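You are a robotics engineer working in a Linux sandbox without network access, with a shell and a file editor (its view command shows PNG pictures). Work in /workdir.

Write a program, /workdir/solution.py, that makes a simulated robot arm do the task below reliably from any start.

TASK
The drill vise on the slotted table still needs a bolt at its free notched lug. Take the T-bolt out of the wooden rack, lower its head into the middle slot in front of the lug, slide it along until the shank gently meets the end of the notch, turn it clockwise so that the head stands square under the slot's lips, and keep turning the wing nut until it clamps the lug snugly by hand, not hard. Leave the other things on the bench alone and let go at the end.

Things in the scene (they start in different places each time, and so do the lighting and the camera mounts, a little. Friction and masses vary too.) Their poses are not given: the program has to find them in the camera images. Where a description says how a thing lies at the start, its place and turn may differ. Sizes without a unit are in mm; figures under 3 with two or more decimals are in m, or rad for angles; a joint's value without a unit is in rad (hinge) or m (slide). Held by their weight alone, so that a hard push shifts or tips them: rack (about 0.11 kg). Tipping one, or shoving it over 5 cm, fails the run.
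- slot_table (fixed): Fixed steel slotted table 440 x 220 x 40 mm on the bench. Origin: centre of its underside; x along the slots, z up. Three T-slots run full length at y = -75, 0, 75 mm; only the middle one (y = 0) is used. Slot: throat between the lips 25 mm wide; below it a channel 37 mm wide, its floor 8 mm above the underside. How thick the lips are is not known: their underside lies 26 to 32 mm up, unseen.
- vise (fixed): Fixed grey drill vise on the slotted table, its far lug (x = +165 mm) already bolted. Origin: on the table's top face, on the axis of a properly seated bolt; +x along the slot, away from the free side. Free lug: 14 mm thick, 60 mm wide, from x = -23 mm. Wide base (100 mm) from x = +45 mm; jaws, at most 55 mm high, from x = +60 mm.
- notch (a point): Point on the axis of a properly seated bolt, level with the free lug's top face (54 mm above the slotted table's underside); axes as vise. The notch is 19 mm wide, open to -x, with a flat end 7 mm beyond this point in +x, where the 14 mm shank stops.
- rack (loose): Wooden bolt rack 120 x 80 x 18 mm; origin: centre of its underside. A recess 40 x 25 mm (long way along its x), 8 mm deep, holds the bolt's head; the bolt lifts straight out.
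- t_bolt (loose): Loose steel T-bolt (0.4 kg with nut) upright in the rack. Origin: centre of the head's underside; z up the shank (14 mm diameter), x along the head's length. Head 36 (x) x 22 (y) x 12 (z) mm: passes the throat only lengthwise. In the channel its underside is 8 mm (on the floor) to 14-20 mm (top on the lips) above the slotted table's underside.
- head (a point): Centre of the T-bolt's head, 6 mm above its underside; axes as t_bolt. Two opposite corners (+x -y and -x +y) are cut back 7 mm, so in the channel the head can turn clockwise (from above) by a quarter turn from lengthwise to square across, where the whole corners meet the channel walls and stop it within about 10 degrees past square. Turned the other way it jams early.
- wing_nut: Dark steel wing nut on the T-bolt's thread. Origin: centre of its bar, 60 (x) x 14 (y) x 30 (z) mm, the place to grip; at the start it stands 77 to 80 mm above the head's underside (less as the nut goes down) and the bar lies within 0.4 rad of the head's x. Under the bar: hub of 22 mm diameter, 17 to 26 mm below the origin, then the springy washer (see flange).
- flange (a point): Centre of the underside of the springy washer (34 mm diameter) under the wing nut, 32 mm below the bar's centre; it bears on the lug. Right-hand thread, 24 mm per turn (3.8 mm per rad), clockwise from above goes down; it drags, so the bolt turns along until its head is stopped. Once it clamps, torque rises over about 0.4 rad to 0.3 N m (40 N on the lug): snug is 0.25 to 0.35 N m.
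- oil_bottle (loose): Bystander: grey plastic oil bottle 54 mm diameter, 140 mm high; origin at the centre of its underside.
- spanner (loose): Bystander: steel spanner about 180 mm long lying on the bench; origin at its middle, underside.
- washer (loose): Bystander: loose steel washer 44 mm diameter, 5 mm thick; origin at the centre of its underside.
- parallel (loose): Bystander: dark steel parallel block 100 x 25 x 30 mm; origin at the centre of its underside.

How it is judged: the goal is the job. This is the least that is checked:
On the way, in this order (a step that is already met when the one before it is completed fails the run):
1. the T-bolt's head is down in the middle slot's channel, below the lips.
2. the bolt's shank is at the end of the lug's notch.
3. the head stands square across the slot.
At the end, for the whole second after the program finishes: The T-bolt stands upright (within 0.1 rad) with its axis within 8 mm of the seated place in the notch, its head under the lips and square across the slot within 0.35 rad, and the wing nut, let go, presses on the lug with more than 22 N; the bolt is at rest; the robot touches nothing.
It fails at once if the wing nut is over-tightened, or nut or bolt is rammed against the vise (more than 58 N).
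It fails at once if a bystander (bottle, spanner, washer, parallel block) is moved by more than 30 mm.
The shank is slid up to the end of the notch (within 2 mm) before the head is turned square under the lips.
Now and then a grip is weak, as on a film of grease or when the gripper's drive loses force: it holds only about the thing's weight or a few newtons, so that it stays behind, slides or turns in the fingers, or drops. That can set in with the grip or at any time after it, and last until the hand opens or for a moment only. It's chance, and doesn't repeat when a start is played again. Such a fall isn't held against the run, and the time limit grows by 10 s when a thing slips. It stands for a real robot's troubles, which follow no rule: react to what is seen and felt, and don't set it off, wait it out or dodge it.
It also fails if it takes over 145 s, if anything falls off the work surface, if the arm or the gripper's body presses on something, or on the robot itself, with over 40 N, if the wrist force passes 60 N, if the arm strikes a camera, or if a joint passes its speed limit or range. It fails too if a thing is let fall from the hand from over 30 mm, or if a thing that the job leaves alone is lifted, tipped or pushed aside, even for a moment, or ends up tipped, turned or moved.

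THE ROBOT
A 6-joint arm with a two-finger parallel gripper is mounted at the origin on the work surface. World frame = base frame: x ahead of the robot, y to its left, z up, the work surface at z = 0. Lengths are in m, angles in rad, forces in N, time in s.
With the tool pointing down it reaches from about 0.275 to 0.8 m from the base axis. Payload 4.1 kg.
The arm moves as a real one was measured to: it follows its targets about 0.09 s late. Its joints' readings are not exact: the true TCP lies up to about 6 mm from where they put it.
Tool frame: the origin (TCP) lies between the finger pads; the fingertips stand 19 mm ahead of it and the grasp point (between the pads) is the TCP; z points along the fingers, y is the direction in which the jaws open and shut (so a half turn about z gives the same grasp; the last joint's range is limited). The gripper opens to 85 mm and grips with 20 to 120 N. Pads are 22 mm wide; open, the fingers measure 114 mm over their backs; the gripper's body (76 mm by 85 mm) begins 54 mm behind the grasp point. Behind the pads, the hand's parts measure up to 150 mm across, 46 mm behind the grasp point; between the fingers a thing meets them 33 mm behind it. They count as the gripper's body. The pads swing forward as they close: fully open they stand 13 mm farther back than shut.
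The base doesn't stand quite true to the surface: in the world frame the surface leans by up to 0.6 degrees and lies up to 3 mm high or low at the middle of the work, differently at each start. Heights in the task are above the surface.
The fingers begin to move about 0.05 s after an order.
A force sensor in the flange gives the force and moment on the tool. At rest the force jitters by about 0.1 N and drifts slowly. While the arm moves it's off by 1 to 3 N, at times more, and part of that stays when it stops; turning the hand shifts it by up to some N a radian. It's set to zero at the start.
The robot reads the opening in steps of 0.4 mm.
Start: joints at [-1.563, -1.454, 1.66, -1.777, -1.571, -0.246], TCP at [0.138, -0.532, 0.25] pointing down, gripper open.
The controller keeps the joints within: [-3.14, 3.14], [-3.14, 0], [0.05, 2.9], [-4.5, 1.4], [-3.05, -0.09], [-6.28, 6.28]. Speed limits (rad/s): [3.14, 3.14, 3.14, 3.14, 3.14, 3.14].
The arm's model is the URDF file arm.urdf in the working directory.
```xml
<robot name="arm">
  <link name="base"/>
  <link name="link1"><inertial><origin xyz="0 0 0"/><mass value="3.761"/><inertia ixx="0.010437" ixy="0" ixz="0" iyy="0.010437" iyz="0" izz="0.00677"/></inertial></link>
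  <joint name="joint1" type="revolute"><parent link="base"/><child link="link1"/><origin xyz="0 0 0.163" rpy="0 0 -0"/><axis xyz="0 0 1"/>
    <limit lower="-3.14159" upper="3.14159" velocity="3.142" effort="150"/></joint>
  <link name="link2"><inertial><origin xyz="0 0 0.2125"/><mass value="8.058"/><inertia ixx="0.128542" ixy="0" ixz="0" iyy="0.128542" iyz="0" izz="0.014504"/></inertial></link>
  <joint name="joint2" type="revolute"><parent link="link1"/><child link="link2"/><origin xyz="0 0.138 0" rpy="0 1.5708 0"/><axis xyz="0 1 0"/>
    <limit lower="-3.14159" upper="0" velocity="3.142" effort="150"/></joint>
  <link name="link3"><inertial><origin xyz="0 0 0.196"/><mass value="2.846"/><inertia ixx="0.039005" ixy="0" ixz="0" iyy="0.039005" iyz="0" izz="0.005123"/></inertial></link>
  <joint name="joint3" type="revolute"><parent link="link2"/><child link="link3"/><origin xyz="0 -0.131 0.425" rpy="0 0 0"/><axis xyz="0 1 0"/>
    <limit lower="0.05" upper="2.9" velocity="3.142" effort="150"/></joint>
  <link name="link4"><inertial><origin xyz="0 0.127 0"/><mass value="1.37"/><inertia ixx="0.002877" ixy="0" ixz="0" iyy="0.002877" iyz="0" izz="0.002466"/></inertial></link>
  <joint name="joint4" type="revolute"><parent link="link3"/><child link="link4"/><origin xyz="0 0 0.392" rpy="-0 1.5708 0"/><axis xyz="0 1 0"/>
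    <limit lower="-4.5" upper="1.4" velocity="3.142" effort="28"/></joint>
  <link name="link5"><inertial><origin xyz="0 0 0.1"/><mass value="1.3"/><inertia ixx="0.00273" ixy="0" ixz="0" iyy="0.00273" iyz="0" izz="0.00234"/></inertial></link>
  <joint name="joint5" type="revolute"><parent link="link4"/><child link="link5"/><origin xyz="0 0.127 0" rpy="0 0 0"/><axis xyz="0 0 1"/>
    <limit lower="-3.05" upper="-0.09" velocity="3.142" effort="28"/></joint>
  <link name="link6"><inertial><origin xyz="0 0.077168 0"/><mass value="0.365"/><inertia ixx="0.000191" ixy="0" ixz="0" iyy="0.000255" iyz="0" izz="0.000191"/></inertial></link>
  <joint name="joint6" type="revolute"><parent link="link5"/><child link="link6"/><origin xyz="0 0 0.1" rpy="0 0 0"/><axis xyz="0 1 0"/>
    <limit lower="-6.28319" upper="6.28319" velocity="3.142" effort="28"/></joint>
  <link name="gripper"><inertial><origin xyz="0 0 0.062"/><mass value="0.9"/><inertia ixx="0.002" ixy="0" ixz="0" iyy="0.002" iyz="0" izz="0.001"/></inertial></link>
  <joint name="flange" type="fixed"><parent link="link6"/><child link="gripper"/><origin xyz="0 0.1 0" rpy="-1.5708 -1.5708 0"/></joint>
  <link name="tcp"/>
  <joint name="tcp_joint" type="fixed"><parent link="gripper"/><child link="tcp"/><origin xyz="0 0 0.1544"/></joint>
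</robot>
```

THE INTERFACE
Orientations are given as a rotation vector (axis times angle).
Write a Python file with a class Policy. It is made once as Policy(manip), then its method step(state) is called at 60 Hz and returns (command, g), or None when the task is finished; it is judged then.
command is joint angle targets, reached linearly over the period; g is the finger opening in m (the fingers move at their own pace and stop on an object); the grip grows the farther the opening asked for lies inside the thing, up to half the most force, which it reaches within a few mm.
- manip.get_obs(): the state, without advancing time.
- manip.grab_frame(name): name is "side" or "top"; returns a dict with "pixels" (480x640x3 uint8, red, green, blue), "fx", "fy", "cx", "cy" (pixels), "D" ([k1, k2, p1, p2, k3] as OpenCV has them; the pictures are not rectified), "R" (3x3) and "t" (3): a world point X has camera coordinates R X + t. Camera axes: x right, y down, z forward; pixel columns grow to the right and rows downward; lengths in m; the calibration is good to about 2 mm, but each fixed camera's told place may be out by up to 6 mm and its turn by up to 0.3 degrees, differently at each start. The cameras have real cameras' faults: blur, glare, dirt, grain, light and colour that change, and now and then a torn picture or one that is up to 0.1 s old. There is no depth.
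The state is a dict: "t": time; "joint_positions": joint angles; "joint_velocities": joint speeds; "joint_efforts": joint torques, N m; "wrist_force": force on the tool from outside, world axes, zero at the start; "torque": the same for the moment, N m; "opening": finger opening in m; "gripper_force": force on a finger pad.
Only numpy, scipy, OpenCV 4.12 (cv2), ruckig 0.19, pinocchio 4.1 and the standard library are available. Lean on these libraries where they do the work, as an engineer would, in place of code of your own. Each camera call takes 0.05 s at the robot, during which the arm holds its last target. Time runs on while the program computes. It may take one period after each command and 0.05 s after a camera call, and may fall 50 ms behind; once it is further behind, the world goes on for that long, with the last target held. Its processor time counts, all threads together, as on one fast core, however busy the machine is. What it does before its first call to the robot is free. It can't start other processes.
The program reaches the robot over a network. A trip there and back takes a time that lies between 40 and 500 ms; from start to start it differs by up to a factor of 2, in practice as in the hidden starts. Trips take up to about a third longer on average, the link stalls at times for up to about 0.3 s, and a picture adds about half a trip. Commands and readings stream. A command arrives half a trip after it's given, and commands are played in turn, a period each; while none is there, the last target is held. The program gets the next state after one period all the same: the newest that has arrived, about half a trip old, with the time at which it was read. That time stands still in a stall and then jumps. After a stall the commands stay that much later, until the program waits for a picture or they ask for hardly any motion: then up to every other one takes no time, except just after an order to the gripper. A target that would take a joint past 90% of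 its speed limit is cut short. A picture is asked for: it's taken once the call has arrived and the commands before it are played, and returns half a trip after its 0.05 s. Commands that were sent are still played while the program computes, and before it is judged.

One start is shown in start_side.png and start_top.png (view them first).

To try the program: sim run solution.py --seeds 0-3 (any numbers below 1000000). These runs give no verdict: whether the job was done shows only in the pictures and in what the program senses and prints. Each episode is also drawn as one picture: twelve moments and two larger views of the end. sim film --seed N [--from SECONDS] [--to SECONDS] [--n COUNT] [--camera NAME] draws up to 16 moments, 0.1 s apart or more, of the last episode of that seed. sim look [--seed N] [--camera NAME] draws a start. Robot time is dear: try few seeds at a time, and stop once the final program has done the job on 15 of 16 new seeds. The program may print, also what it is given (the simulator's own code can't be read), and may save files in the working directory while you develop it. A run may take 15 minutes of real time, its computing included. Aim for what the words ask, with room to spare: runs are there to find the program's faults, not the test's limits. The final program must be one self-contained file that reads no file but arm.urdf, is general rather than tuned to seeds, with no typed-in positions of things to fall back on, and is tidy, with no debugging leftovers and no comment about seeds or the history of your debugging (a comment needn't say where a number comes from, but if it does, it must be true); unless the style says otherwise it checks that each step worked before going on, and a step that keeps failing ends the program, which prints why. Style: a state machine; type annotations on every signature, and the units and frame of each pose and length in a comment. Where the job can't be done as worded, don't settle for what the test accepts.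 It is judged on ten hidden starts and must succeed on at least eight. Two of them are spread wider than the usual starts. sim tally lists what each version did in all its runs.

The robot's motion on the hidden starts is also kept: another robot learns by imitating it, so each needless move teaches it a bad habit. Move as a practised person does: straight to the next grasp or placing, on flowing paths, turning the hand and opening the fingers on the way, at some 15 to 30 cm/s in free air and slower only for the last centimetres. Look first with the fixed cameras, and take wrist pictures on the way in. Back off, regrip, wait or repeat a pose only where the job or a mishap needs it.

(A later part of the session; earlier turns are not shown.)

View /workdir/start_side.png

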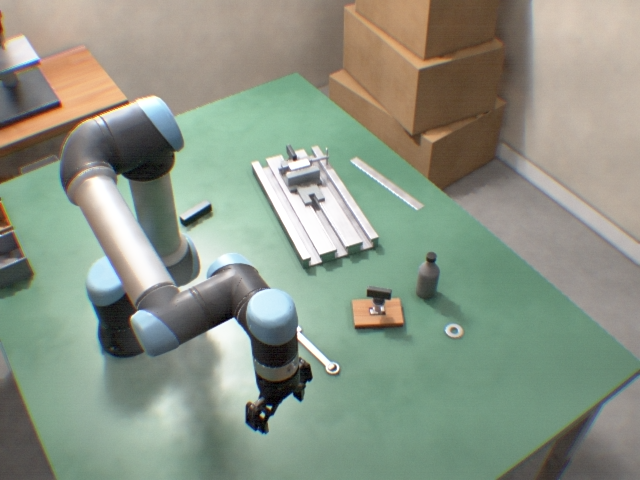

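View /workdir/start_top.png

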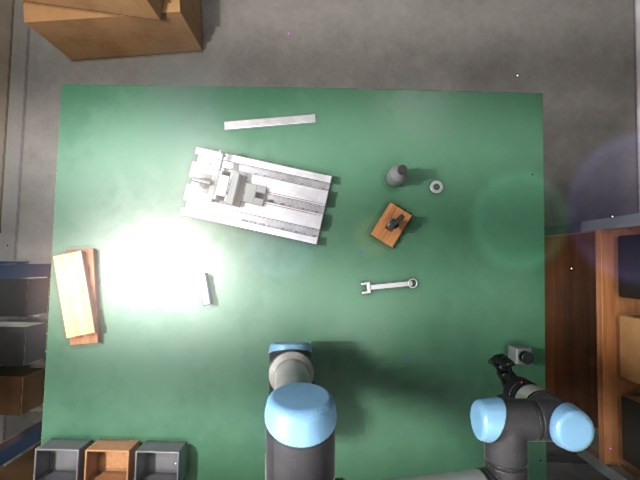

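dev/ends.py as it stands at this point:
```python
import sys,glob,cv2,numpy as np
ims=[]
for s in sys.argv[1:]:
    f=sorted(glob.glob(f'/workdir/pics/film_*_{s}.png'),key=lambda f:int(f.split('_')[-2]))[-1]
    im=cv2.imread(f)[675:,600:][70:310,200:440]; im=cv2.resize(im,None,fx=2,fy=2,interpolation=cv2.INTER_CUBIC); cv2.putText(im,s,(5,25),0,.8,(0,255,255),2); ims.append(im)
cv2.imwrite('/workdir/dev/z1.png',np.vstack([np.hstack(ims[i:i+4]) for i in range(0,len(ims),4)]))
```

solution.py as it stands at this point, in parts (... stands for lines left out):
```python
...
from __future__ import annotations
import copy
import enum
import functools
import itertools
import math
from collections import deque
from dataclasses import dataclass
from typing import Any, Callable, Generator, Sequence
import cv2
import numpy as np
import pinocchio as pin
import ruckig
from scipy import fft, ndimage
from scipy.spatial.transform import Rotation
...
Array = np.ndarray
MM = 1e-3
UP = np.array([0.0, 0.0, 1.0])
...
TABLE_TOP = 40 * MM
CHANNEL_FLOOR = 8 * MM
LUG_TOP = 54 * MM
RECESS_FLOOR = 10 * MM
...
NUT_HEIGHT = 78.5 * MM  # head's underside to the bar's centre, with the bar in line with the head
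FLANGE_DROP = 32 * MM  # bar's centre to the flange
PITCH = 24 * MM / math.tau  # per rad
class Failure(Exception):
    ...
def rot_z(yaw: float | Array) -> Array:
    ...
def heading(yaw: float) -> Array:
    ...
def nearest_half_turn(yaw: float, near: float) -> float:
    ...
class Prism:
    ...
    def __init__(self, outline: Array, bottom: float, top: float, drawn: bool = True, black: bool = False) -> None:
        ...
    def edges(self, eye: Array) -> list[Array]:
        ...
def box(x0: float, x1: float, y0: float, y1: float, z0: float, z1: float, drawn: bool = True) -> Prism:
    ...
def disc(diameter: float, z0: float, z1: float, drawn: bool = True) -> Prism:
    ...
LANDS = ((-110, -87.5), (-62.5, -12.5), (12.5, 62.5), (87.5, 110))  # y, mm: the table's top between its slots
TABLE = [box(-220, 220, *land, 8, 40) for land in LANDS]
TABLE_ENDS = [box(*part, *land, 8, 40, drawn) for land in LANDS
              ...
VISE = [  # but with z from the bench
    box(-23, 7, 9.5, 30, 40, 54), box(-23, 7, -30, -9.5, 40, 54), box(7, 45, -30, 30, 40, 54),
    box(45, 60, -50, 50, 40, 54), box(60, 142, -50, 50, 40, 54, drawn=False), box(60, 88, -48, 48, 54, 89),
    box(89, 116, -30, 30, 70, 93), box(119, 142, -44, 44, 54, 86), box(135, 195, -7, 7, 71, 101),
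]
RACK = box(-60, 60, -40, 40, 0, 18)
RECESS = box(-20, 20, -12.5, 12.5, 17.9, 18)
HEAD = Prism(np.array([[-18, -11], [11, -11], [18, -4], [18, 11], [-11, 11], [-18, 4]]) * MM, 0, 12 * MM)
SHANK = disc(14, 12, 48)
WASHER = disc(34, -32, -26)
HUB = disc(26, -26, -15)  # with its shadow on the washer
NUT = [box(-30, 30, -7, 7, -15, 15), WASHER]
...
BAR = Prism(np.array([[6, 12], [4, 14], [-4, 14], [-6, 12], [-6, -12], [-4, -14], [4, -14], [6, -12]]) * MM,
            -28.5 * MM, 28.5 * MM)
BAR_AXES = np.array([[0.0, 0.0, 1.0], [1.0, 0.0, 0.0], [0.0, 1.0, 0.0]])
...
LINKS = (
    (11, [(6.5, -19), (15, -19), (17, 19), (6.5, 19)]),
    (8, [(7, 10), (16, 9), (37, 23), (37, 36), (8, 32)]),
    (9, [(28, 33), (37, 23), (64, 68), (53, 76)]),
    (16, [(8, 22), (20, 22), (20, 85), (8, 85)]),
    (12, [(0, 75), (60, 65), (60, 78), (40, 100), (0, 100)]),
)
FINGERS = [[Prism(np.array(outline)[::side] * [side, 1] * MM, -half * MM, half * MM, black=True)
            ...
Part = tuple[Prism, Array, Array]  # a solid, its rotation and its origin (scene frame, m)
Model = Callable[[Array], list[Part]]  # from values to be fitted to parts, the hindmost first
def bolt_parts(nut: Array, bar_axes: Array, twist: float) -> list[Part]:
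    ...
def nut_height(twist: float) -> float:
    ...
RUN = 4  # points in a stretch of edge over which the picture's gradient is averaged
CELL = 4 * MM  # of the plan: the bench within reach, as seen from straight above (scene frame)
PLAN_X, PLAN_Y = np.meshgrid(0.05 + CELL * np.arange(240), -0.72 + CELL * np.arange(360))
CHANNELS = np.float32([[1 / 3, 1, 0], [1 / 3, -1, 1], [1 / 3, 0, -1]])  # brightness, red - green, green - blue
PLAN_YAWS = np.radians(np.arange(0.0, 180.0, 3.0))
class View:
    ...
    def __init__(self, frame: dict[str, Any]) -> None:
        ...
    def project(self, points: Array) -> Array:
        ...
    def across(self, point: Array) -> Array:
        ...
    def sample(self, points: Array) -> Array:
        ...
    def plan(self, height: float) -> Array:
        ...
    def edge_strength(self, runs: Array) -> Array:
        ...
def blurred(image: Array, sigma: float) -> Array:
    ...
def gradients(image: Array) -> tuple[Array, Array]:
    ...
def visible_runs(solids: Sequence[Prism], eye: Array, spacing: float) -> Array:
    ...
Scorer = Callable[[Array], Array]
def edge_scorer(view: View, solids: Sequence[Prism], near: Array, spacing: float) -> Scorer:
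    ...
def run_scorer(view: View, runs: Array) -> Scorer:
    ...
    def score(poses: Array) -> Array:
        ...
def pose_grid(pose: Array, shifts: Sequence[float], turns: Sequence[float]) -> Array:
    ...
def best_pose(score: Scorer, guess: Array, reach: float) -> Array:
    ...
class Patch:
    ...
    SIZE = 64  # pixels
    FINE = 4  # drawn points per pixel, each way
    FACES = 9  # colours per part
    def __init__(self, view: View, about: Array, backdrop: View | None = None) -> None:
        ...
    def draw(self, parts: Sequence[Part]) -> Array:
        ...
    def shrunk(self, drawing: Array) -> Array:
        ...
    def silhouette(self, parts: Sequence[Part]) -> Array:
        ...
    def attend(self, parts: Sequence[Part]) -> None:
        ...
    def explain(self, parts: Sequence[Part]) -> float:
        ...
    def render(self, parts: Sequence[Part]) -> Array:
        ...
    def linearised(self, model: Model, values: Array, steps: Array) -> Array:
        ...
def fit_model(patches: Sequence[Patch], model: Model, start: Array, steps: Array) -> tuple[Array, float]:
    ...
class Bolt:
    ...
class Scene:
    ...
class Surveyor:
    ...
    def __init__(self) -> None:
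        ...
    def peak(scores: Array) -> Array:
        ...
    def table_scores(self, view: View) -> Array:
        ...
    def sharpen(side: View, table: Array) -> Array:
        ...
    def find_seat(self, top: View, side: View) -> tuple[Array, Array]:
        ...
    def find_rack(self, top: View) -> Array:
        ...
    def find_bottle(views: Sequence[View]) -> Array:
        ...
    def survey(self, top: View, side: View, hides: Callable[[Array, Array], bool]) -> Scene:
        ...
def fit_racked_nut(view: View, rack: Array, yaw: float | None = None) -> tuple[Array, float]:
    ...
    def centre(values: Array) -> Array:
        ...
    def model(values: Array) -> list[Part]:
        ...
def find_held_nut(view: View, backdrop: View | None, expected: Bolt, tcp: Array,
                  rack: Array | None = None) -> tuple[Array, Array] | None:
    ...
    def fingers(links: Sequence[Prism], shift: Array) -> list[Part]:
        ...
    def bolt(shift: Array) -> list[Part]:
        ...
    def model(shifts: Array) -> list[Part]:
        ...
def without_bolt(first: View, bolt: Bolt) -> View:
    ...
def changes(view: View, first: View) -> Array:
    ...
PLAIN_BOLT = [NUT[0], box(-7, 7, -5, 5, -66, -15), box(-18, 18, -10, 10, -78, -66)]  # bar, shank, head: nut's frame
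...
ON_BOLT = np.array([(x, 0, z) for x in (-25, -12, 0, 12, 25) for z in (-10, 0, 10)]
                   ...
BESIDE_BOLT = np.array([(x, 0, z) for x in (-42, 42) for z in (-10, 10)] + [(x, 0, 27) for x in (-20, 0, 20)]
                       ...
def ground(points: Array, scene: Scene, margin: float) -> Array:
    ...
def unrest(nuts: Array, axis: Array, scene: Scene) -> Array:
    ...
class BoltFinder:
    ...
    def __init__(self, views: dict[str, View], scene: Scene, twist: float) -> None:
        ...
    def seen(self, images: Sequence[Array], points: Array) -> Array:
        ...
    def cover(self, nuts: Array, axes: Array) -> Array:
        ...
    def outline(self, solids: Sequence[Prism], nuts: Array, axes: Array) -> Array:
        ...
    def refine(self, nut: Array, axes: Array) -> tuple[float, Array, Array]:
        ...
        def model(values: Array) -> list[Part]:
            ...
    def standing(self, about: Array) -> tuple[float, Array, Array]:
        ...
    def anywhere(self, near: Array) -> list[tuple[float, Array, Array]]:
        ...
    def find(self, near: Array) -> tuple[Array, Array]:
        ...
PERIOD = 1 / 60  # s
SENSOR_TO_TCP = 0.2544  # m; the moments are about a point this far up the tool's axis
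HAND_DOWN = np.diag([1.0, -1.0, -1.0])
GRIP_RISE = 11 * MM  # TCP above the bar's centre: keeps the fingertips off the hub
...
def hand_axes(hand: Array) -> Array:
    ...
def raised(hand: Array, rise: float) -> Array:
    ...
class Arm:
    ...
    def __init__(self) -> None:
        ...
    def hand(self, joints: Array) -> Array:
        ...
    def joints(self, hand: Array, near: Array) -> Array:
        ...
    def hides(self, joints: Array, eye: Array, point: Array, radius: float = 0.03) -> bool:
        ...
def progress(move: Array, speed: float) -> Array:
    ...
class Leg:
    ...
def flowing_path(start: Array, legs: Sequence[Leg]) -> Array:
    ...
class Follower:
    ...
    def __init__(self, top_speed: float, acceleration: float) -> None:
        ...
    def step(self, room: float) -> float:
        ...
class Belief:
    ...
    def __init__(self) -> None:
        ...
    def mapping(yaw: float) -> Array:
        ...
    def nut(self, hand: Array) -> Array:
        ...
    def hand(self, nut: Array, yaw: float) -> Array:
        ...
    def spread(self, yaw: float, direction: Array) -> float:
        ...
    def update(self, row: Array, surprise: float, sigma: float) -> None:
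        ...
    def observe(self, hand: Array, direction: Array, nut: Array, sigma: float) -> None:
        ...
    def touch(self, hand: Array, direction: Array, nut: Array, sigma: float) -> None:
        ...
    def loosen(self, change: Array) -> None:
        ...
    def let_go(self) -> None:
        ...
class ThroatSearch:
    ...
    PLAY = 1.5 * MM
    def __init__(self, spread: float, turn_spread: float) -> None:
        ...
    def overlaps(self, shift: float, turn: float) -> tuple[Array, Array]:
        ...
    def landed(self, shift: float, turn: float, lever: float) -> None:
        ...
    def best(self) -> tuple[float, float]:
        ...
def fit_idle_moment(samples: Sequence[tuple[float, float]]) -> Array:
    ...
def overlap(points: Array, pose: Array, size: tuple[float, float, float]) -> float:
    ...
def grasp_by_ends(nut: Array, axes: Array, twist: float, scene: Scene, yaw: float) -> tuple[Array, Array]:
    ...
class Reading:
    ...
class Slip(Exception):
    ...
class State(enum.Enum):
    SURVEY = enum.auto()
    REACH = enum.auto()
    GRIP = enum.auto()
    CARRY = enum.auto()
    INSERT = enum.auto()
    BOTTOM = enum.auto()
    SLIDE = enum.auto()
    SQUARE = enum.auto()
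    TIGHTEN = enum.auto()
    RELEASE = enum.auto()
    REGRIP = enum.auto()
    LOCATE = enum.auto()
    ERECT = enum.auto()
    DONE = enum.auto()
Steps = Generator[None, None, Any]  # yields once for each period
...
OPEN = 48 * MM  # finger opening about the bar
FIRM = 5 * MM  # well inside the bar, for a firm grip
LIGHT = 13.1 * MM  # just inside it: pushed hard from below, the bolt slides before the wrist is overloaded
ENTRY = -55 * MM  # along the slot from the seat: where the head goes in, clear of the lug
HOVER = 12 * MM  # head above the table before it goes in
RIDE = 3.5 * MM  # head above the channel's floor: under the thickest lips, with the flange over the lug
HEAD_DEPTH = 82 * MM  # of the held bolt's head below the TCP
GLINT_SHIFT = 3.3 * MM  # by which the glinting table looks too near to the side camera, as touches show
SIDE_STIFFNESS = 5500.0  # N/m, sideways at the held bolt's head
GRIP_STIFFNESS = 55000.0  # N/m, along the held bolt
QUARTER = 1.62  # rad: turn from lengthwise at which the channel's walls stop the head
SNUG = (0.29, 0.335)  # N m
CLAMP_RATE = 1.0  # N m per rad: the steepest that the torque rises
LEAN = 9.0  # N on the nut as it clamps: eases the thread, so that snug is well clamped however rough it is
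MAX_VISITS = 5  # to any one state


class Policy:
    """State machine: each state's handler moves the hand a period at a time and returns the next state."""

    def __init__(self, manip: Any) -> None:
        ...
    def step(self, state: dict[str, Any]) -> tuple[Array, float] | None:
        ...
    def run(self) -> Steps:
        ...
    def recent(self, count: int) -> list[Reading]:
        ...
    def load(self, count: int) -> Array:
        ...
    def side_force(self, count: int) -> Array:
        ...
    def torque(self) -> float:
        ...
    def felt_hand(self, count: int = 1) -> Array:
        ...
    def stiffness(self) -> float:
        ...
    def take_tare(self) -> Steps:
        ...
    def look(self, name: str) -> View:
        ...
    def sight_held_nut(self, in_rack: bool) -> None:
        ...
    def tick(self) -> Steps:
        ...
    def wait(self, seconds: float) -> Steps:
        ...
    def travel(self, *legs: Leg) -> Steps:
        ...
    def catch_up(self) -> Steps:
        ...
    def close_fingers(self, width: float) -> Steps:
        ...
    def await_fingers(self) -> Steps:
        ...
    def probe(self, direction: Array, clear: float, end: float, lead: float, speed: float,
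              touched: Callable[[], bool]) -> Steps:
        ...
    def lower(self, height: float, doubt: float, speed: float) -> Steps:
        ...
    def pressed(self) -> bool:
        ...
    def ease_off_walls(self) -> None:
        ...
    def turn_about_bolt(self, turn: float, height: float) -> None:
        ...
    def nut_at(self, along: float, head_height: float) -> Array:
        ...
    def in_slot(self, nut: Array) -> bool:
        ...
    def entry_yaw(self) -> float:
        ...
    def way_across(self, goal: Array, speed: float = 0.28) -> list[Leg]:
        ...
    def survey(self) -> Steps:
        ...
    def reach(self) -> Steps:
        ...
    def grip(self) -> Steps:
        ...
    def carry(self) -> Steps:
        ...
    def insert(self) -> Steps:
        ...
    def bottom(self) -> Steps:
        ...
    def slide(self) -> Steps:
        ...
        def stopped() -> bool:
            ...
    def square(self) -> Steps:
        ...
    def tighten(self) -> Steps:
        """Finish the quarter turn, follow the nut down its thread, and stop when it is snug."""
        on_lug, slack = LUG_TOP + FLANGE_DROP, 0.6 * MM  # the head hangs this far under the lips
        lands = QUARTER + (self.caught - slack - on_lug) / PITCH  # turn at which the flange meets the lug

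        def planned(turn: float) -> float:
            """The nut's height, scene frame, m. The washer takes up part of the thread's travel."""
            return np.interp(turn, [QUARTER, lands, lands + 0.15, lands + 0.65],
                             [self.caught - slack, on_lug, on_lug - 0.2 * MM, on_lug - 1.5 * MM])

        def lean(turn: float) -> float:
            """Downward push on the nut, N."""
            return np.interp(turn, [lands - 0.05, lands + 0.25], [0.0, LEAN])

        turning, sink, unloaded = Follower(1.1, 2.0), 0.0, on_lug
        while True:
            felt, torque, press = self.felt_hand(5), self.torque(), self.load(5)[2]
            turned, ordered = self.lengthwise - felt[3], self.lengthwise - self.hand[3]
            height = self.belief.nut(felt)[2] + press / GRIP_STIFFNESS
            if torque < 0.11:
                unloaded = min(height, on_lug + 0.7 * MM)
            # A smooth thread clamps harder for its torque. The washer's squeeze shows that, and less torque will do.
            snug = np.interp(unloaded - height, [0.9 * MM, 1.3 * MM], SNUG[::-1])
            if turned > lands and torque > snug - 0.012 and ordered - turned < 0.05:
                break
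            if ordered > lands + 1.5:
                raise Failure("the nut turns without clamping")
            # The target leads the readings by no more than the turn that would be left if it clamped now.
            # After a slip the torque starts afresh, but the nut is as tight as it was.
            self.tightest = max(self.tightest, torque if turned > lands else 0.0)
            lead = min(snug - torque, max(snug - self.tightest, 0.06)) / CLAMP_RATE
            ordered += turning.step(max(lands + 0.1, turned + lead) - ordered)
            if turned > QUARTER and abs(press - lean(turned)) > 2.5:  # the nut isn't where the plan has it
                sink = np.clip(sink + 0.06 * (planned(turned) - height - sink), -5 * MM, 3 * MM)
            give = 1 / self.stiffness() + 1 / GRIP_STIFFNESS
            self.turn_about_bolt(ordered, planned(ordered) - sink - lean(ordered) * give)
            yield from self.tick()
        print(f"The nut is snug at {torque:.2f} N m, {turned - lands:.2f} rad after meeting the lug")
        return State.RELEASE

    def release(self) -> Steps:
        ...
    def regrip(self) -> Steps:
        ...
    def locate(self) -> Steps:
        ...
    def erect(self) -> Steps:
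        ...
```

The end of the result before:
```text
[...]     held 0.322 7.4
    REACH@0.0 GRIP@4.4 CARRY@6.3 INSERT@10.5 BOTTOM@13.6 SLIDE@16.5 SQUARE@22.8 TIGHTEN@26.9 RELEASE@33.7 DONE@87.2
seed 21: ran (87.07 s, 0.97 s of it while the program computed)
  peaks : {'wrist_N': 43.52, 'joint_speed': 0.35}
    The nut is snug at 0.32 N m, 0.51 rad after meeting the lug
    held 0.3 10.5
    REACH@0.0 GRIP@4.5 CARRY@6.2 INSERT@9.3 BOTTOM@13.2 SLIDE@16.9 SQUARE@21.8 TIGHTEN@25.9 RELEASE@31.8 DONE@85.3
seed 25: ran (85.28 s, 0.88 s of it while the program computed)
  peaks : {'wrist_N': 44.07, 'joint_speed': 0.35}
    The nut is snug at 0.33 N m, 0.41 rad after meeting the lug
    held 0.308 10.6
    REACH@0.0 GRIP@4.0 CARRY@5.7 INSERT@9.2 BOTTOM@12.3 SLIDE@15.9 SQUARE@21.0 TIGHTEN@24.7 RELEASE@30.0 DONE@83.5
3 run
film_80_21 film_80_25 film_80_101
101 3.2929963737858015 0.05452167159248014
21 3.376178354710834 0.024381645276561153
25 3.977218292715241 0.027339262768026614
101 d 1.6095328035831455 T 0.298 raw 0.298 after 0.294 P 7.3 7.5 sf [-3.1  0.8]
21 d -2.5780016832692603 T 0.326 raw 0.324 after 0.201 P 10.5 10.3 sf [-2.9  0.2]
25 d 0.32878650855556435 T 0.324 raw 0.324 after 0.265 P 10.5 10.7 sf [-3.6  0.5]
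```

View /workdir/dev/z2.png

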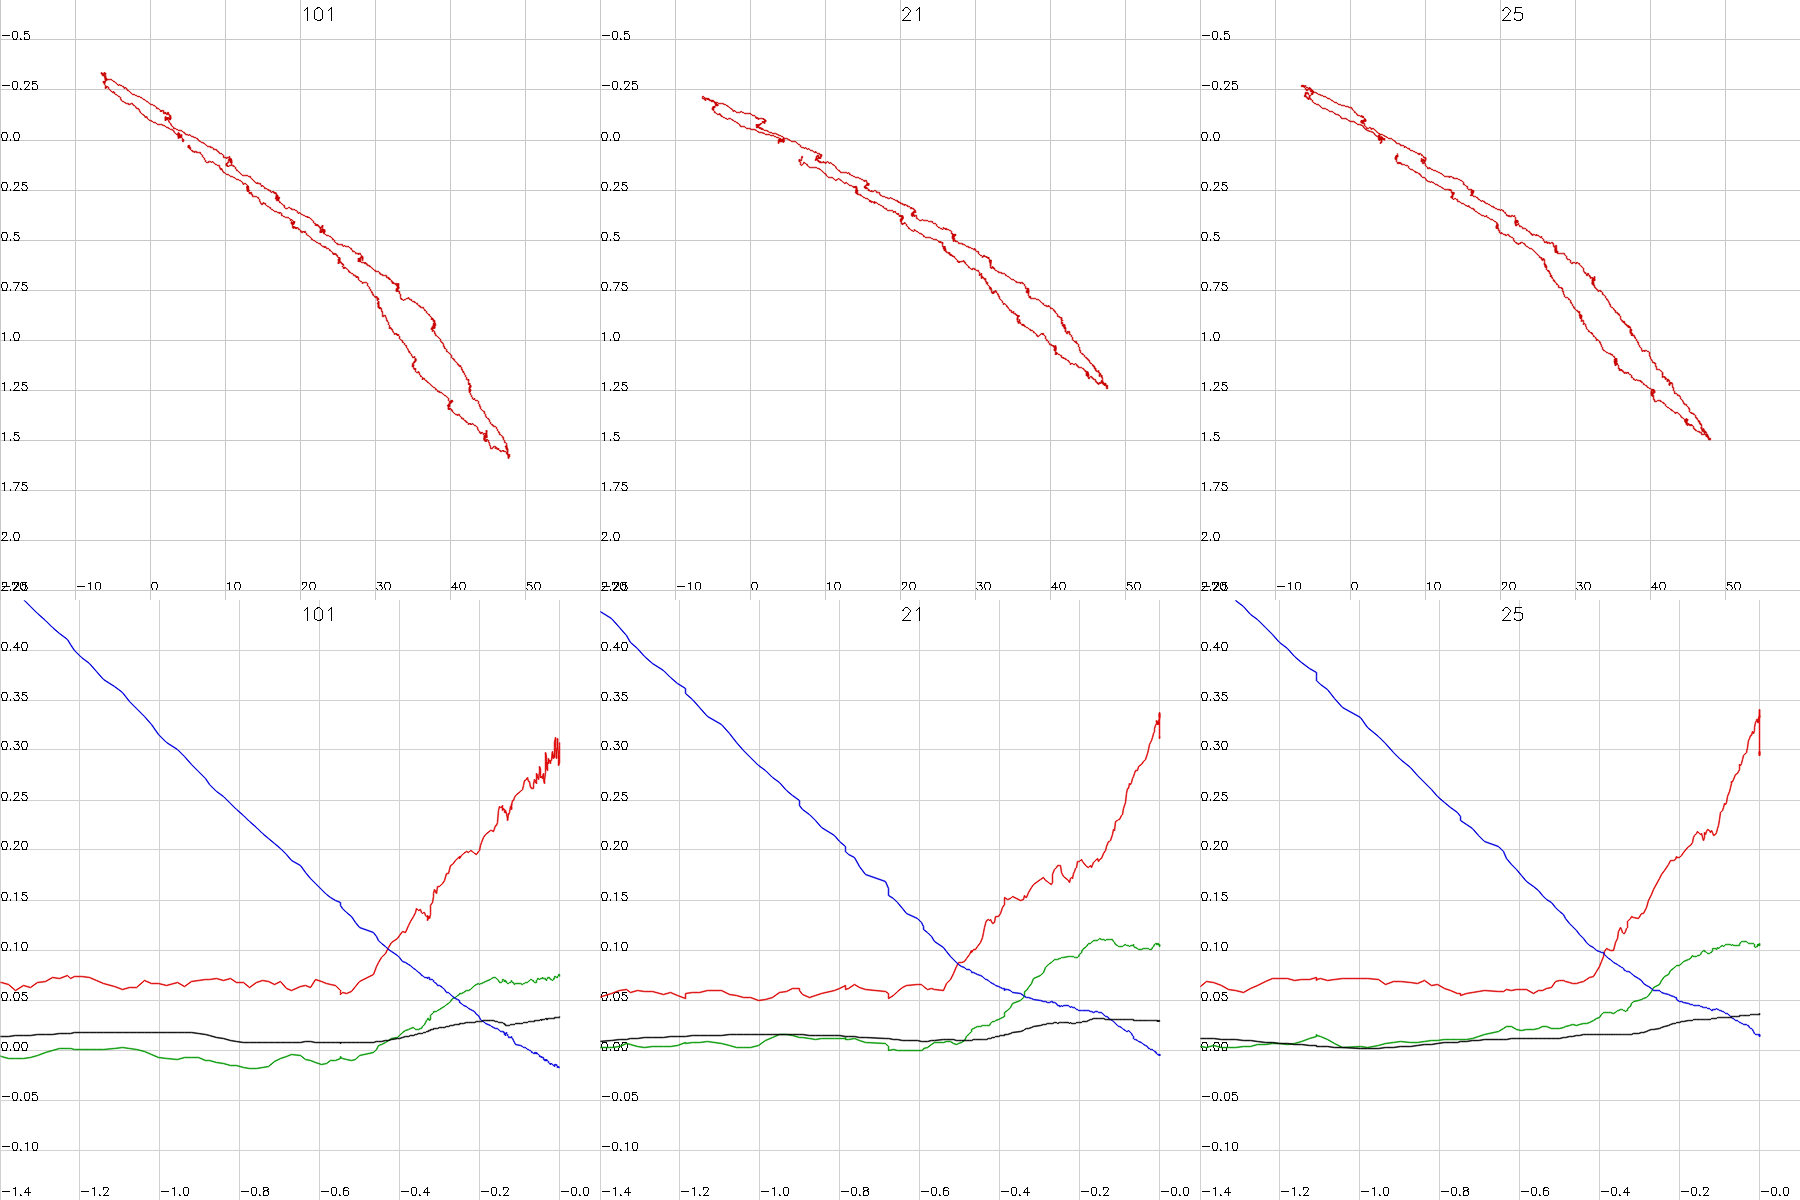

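```bash
cd /workdir && python - <<'E'
s=open('dev/b_policy.py').read()
s=s.replace("SNUG = (0.29, 0.335)  # N m","SNUG = 0.335  # N m")
s=s.replace("turning, sink, unloaded = Follower(1.1, 2.0), 0.0, on_lug","turning, sink = Follower(1.1, 2.0), 0.0")
a=s.index("            if torque < 0.11:"); b=s.index("            if turned > lands and torque")
s=s[:a]+s[b:]
s=s.replace("torque > snug - 0.012","torque > SNUG - 0.012").replace("min(snug - torque, max(snug - self.tightest, 0.06))","min(SNUG - torque, max(SNUG - self.tightest, 0.06))")
s=s.replace("# N on the nut as it clamps: eases the thread, so that snug is well clamped however rough it is","# N, downward on the nut as it clamps: eases the thread, so that the same torque clamps better")
s=s.replace('''print(f"The nut is snug at {torque:.2f} N m, {turned - lands:.2f} rad after meeting the lug")''','''print(f"The nut is snug at {torque:.3f} N m")''')
open('dev/b_policy.py','w').write(s)
E
cat dev/a_vision.py dev/b_control.py dev/b_policy.py > solution.py; python -m pyflakes solution.py; sed -n '/def tighten/,/def release/p' solution.py; sim run solution.py --seeds 200-207 | grep -v "drawn\|printed" | sed 's/(forces smoothed.*limit)//'; python dev/ends.py 200 201 202 203 204 205 206 207
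```

View /workdir/dev/z1.png

```text
    def tighten(self) -> Steps:
        """Finish the quarter turn, follow the nut down its thread, and stop when it is snug."""
        on_lug, slack = LUG_TOP + FLANGE_DROP, 0.6 * MM  # the head hangs this far under the lips
        lands = QUARTER + (self.caught - slack - on_lug) / PITCH  # turn at which the flange meets the lug

        def planned(turn: float) -> float:
            """The nut's height, scene frame, m. The washer takes up part of the thread's travel."""
            return np.interp(turn, [QUARTER, lands, lands + 0.15, lands + 0.65],
                             [self.caught - slack, on_lug, on_lug - 0.2 * MM, on_lug - 1.5 * MM])

        def lean(turn: float) -> float:
            """Downward push on the nut, N."""
            return np.interp(turn, [lands - 0.05, lands + 0.25], [0.0, LEAN])

        turning, sink = Follower(1.1, 2.0), 0.0
        while True:
            felt, torque, press = self.felt_hand(5), self.torque(), self.load(5)[2]
            turned, ordered = self.lengthwise - felt[3], self.lengthwise - self.hand[3]
            height = self.belief.nut(felt)[2] + press / GRIP_STIFFNESS
            if turned > lands and torque > SNUG - 0.012 and ordered - turned < 0.05:
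                break
            if ordered > lands + 1.5:
                raise Failure("the nut turns without clamping")
            # The target leads the readings by no more than the turn that would be left if it clamped now.
            # After a slip the torque starts afresh, but the nut is as tight as it was.
            self.tightest = max(self.tightest, torque if turned > lands else 0.0)
            lead = min(SNUG - torque, max(SNUG - self.tightest, 0.06)) / CLAMP_RATE
            ordered += turning.step(max(lands + 0.1, turned + lead) - ordered)
            if turned > QUARTER and abs(press - lean(turned)) > 2.5:  # the nut isn't where the plan has it
                sink = np.clip(sink + 0.06 * (planned(turned) - height - sink), -5 * MM, 3 * MM)
            give = 1 / self.stiffness() + 1 / GRIP_STIFFNESS
            self.turn_about_bolt(ordered, planned(ordered) - sink - lean(ordered) * give)
            yield from self.tick()
        print(f"The nut is snug at {torque:.3f} N m")
        return State.RELEASE

    def release(self) -> Steps:
seed 200: ran (32.34 s, 0.71 s of it while the program computed)
  peaks : {'wrist_N': 19.55, 'joint_speed': 0.35}
    The nut is snug at 0.323 N m
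seed 201: ran (28.89 s, 0.78 s of it while the program computed)
  peaks : {'wrist_N': 16.78, 'joint_speed': 0.35}
    The nut is snug at 0.325 N m
seed 202: ran (28.34 s, 0.88 s of it while the program computed)
  peaks : {'wrist_N': 21.3, 'joint_speed': 0.35}
    The nut is snug at 0.331 N m
seed 203: ran (39.52 s, 0.69 s of it while the program computed)
  peaks : {'wrist_N': 23.24, 'joint_speed': 0.35}
    CARRY: the bolt may have slid down in the fingers
    The nut is snug at 0.326 N m
seed 204: ran (29.93 s, 0.67 s of it while the program computed)
  peaks : {'wrist_N': 20.83, 'joint_speed': 0.35}
    The nut is snug at 0.328 N m
seed 205: ran (31.43 s, 0.78 s of it while the program computed)
  peaks : {'wrist_N': 19.11, 'joint_speed': 0.35}
    The nut is snug at 0.325 N m
seed 206: ran (33.31 s, 0.78 s of it while the program computed)
  peaks : {'wrist_N': 20.75, 'joint_speed': 0.35}
    The nut is snug at 0.329 N m
seed 207: ran (30.19 s, 0.78 s of it while the program computed)
  peaks : {'wrist_N': 18.8, 'joint_speed': 0.37}
    The nut is snug at 0.323 N m
8 run
```

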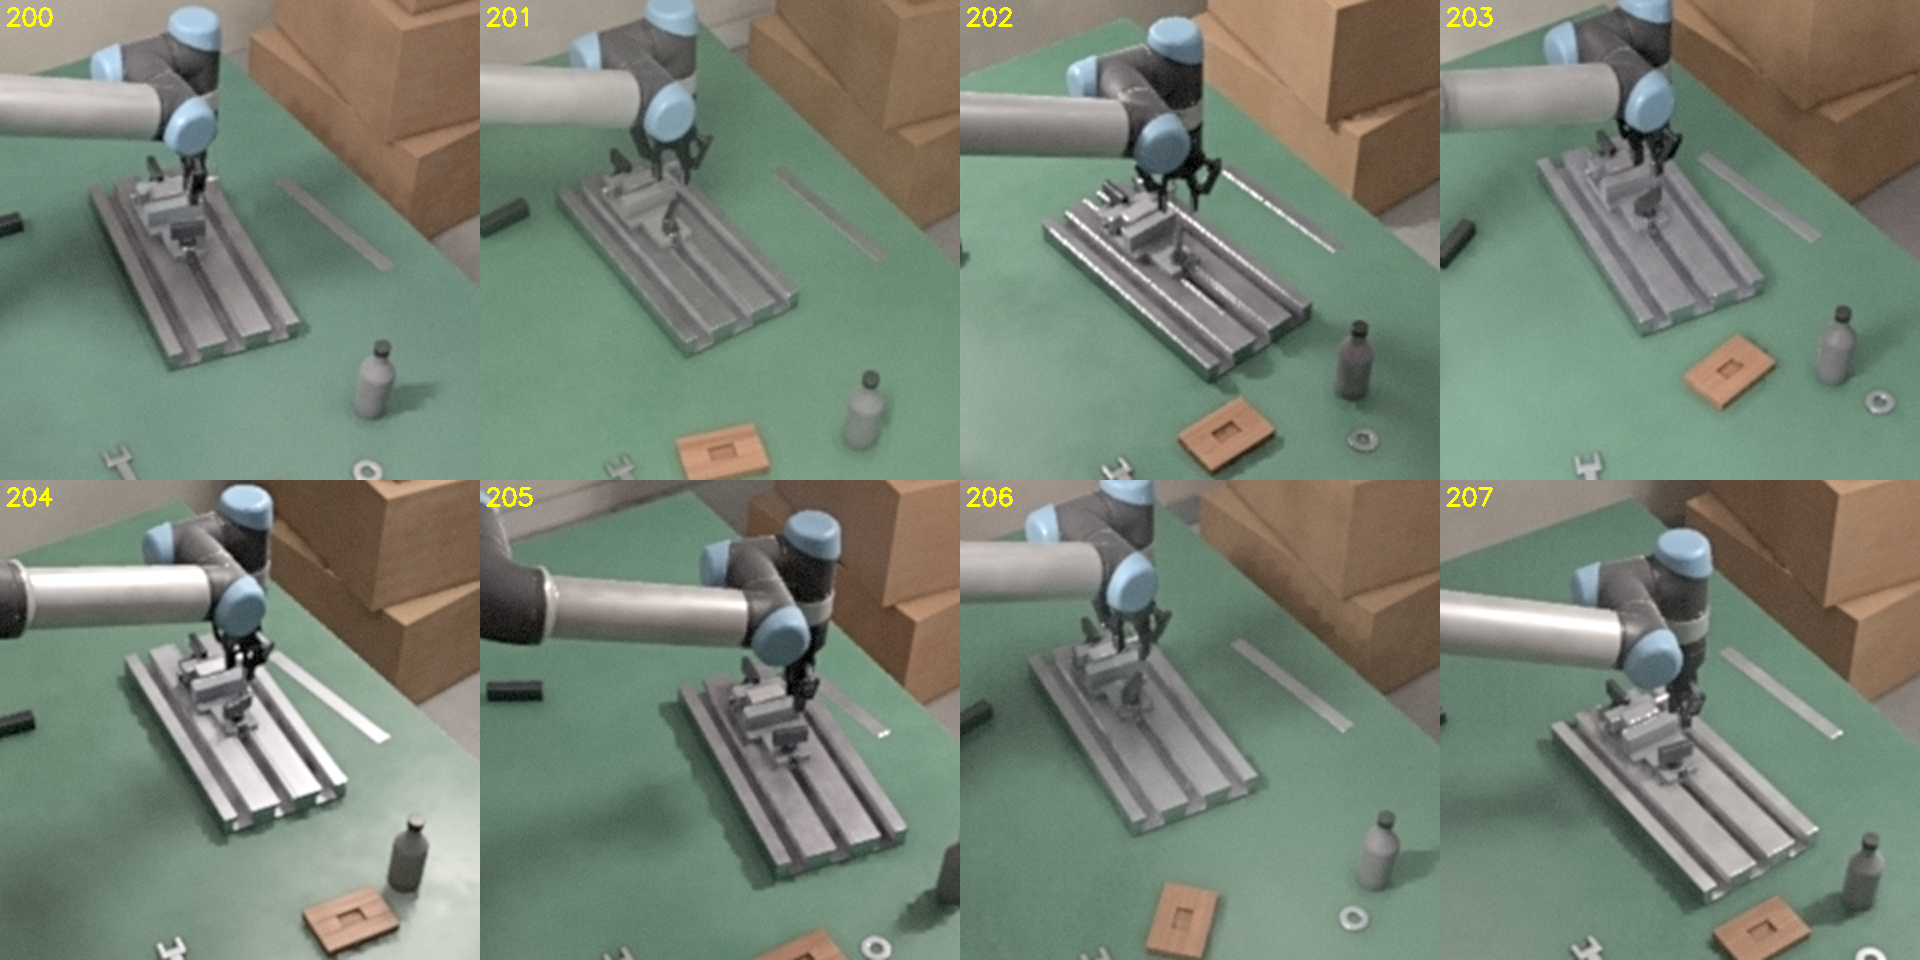

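```bash
cd /workdir && sim run solution.py --seeds 208-215 | grep -v "drawn\|printed" | sed 's/(forces smoothed.*limit)//'; python dev/ends.py 208 209 210 211 212 213 214 215; sim tally | tail -32
```

View /workdir/dev/z1.png

```text
seed 208: ran (34.36 s, 0.78 s of it while the program computed)
  peaks : {'wrist_N': 20.14, 'joint_speed': 0.35}
    The nut is snug at 0.325 N m
seed 209: ran (30.32 s, 0.85 s of it while the program computed)
  peaks : {'wrist_N': 18.39, 'joint_speed': 0.35}
    The nut is snug at 0.325 N m
seed 210: ran (30.37 s, 0.95 s of it while the program computed)
  peaks : {'wrist_N': 20.22, 'joint_speed': 0.35}
    The nut is snug at 0.326 N m
seed 211: ran (31.68 s, 0.9 s of it while the program computed)
  peaks : {'wrist_N': 19.76, 'joint_speed': 0.41}
    The nut is snug at 0.325 N m
seed 212: ran (38.69 s, 0.72 s of it while the program computed)
  peaks : {'wrist_N': 20.48, 'joint_speed': 0.35}
    The nut is snug at 0.326 N m
seed 213: ran (32.37 s, 0.68 s of it while the program computed)
  peaks : {'wrist_N': 21.05, 'joint_speed': 0.35}
    The nut is snug at 0.333 N m
seed 214: ran (32.12 s, 0.75 s of it while the program computed)
  peaks : {'wrist_N': 18.09, 'joint_speed': 0.39}
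    The nut is snug at 0.324 N m
seed 215: ran (36.21 s, 0.64 s of it while the program computed)
  peaks : {'wrist_N': 21.51, 'joint_speed': 0.35}
    The nut is snug at 0.323 N m
8 run
versions 1-22: 57 runs
version 23, dev/logged.py: 1 runs, on seeds 28; peak wrist force 25 N, highest fall 21 mm, largest shift of a thing to be left alone 5 mm
version 24, dev/logged.py: 1 runs, on seeds 29; peak wrist force 62 N, highest fall 0 mm, largest shift of a thing to be left alone 1 mm
version 25, dev/logged.py: 1 runs, on seeds 30; peak wrist force 19 N, highest fall 10 mm, largest shift of a thing to be left alone 0 mm
version 26, dev/logged.py: 1 runs, on seeds 29; peak wrist force 19 N, highest fall 0 mm, largest shift of a thing to be left alone 1 mm
version 27, dev/logged.py: 1 runs, on seeds 31; peak wrist force 26 N, highest fall 0 mm, largest shift of a thing to be left alone 0 mm
version 28, dev/logged.py: 1 runs, on seeds 32; peak wrist force 21 N, highest fall 0 mm, largest shift of a thing to be left alone 9 mm
version 29, dev/logged.py: 1 runs, on seeds 32; peak wrist force 21 N, highest fall 0 mm, largest shift of a thing to be left alone 9 mm
version 30, dev/logged.py: 2 runs, on seeds 33-34; peak wrist force 6 N, highest fall 0 mm, largest shift of a thing to be left alone 0 mm
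version 31, solution.py: 8 runs, on seeds 100-107; peak wrist force 22 N, highest fall 0 mm, largest shift of a thing to be left alone 12 mm
version 32, dev/logged.py: 3 runs, on seeds 101-102,104; peak wrist force 55 N, highest fall 0 mm, largest shift of a thing to be left alone 0 mm
version 33, dev/logged.py: 3 runs, on seeds 21,25,101; peak wrist force 44 N, highest fall 0 mm, largest shift of a thing to be left alone 2 mm
version 34, solution.py as it stands: 16 runs, on seeds 200-215; peak wrist force 23 N, highest fall 0 mm, largest shift of a thing to be left alone 5 mm
```

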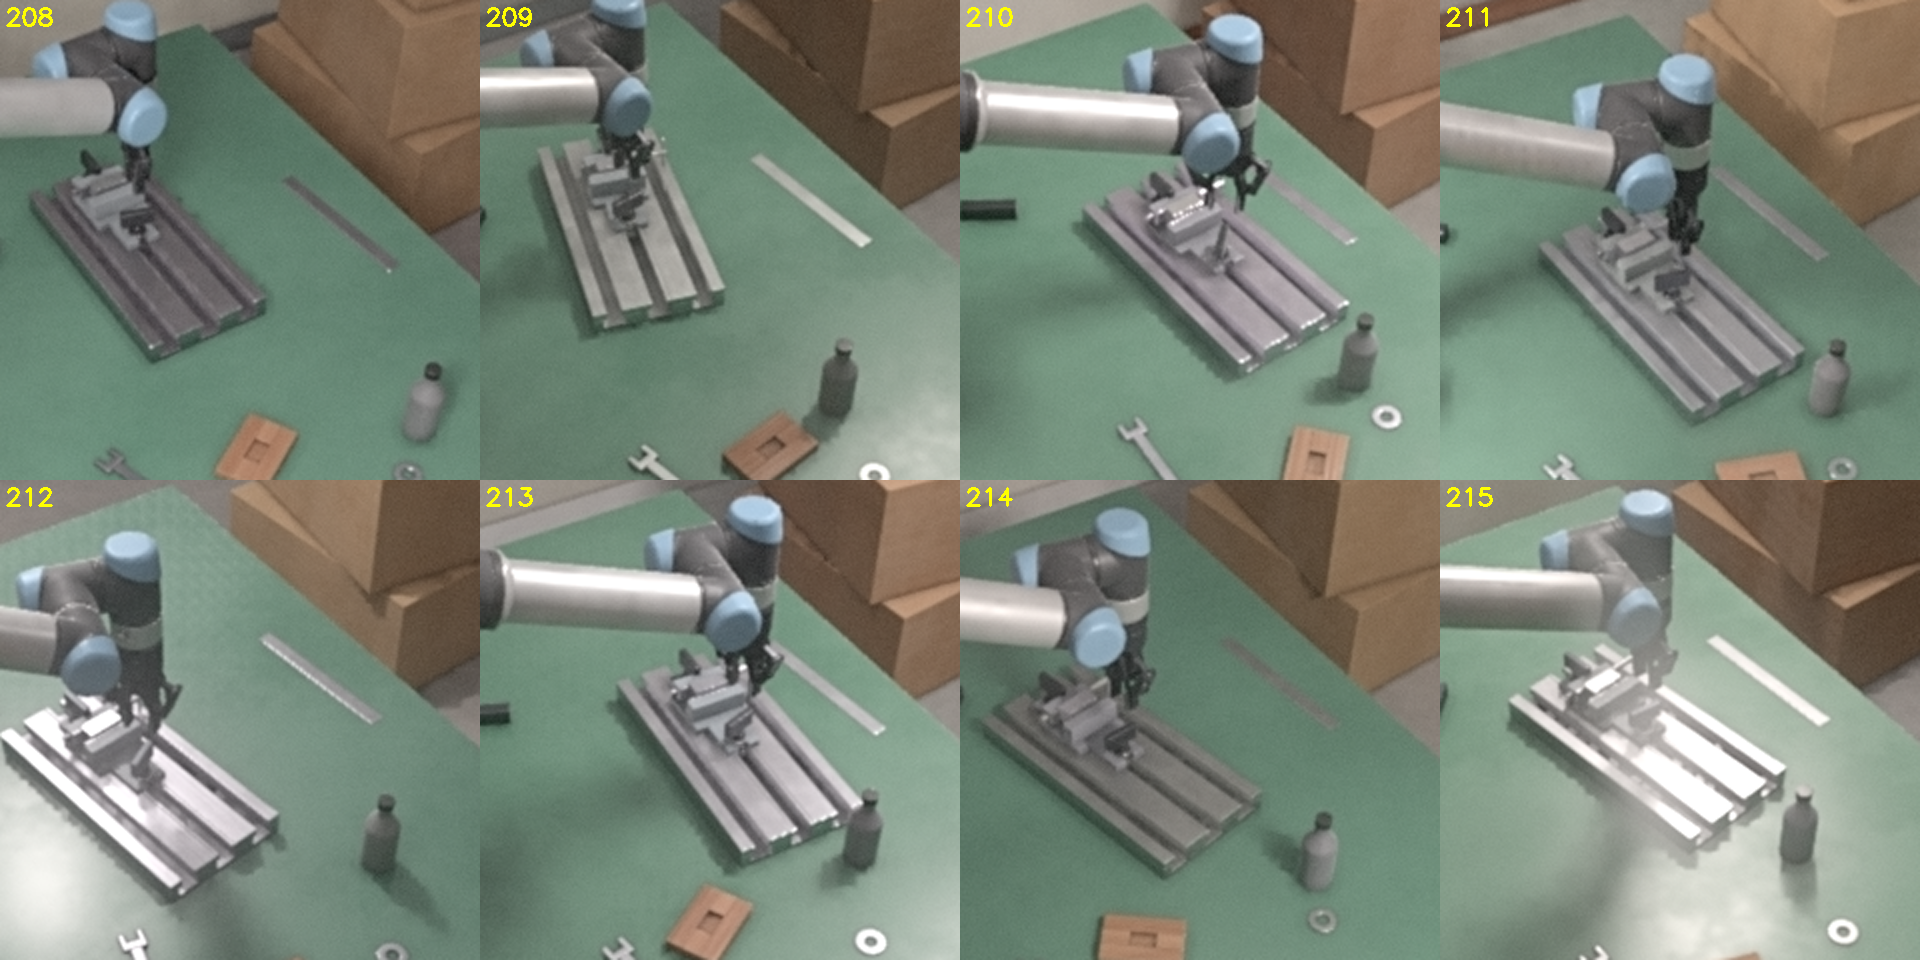

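```bash
cd /workdir && python - <<'E'
import pickle,cv2,numpy as np,glob
log,pics,sc=pickle.load(open('dev/log/r32.pkl','rb'))
P={p['state']:p['frame']['pixels'].mean(2) for p in pics if p['name']=='side'}
a,b=P['SURVEY'],P['CARRY']; ims=[np.dstack([a,b,a])[150:420,250:520].astype(np.uint8)]
for s in list(range(100,108)):
    f=sorted(glob.glob(f'pics/film_74_{s}.png'))[-1]; im=cv2.imread(f).mean(2)
    a,b=im[0:225,0:300],im[450:675,900:1200]; x=cv2.resize(np.dstack([a,b,a]).astype(np.uint8)[85:195,125:235],(270,270),interpolation=cv2.INTER_CUBIC); cv2.putText(x,str(s),(5,20),0,.6,(0,255,255),2); ims.append(x)
cv2.imwrite('dev/z1.png',cv2.resize(np.vstack([np.hstack(ims[i:i+3]) for i in (0,3,6)]),None,fx=1.5,fy=1.5))
E
```

View /workdir/dev/z1.png

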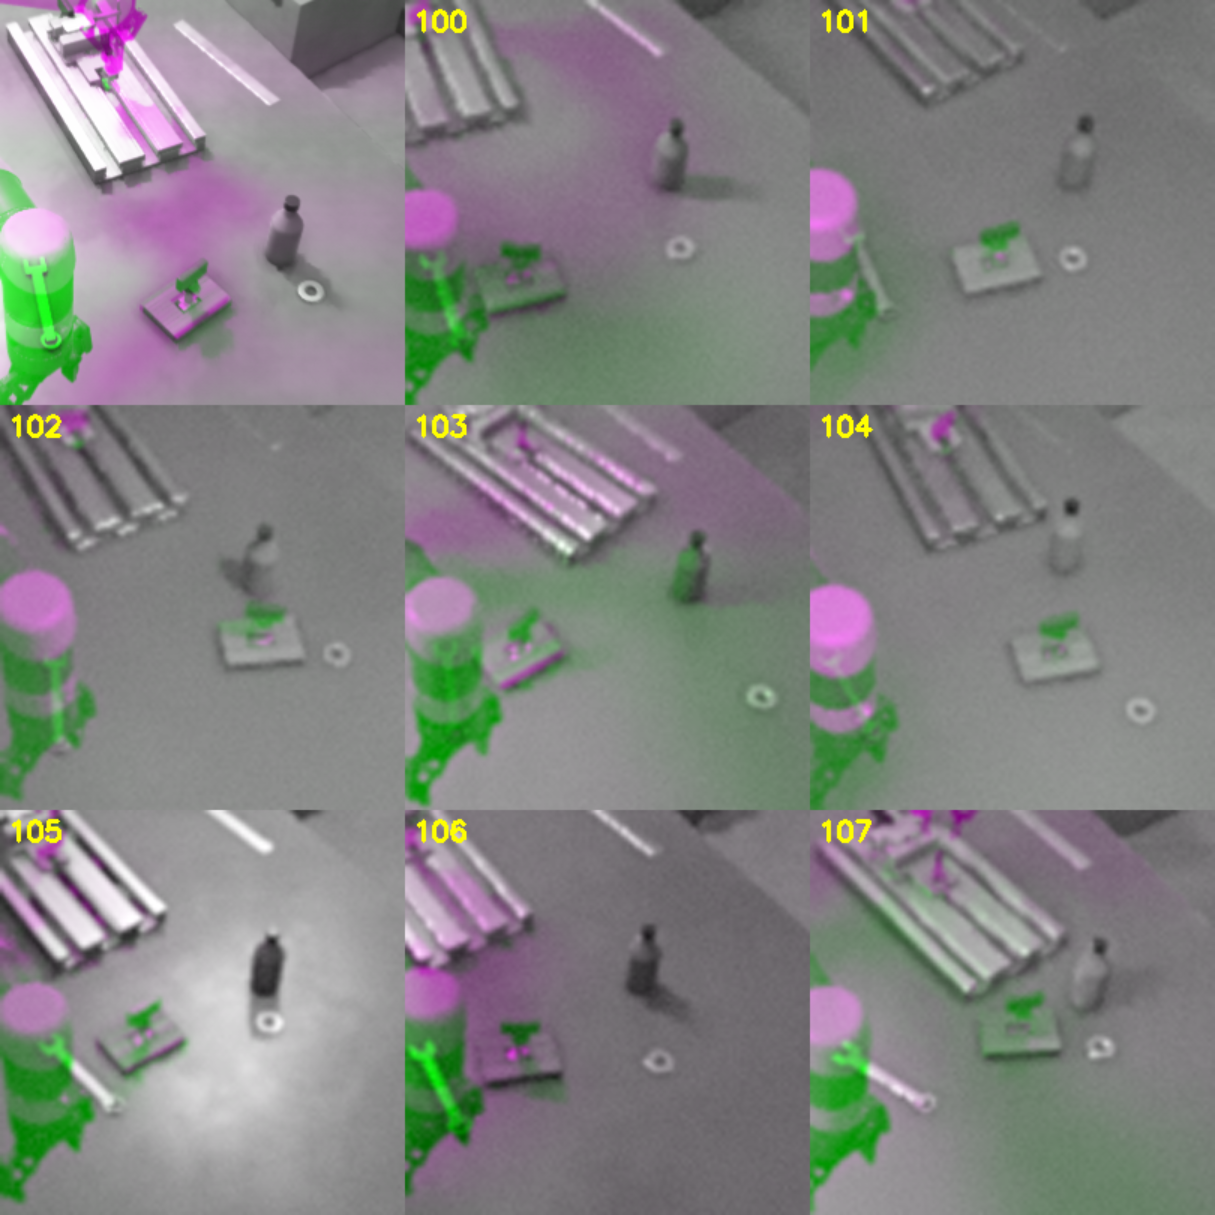

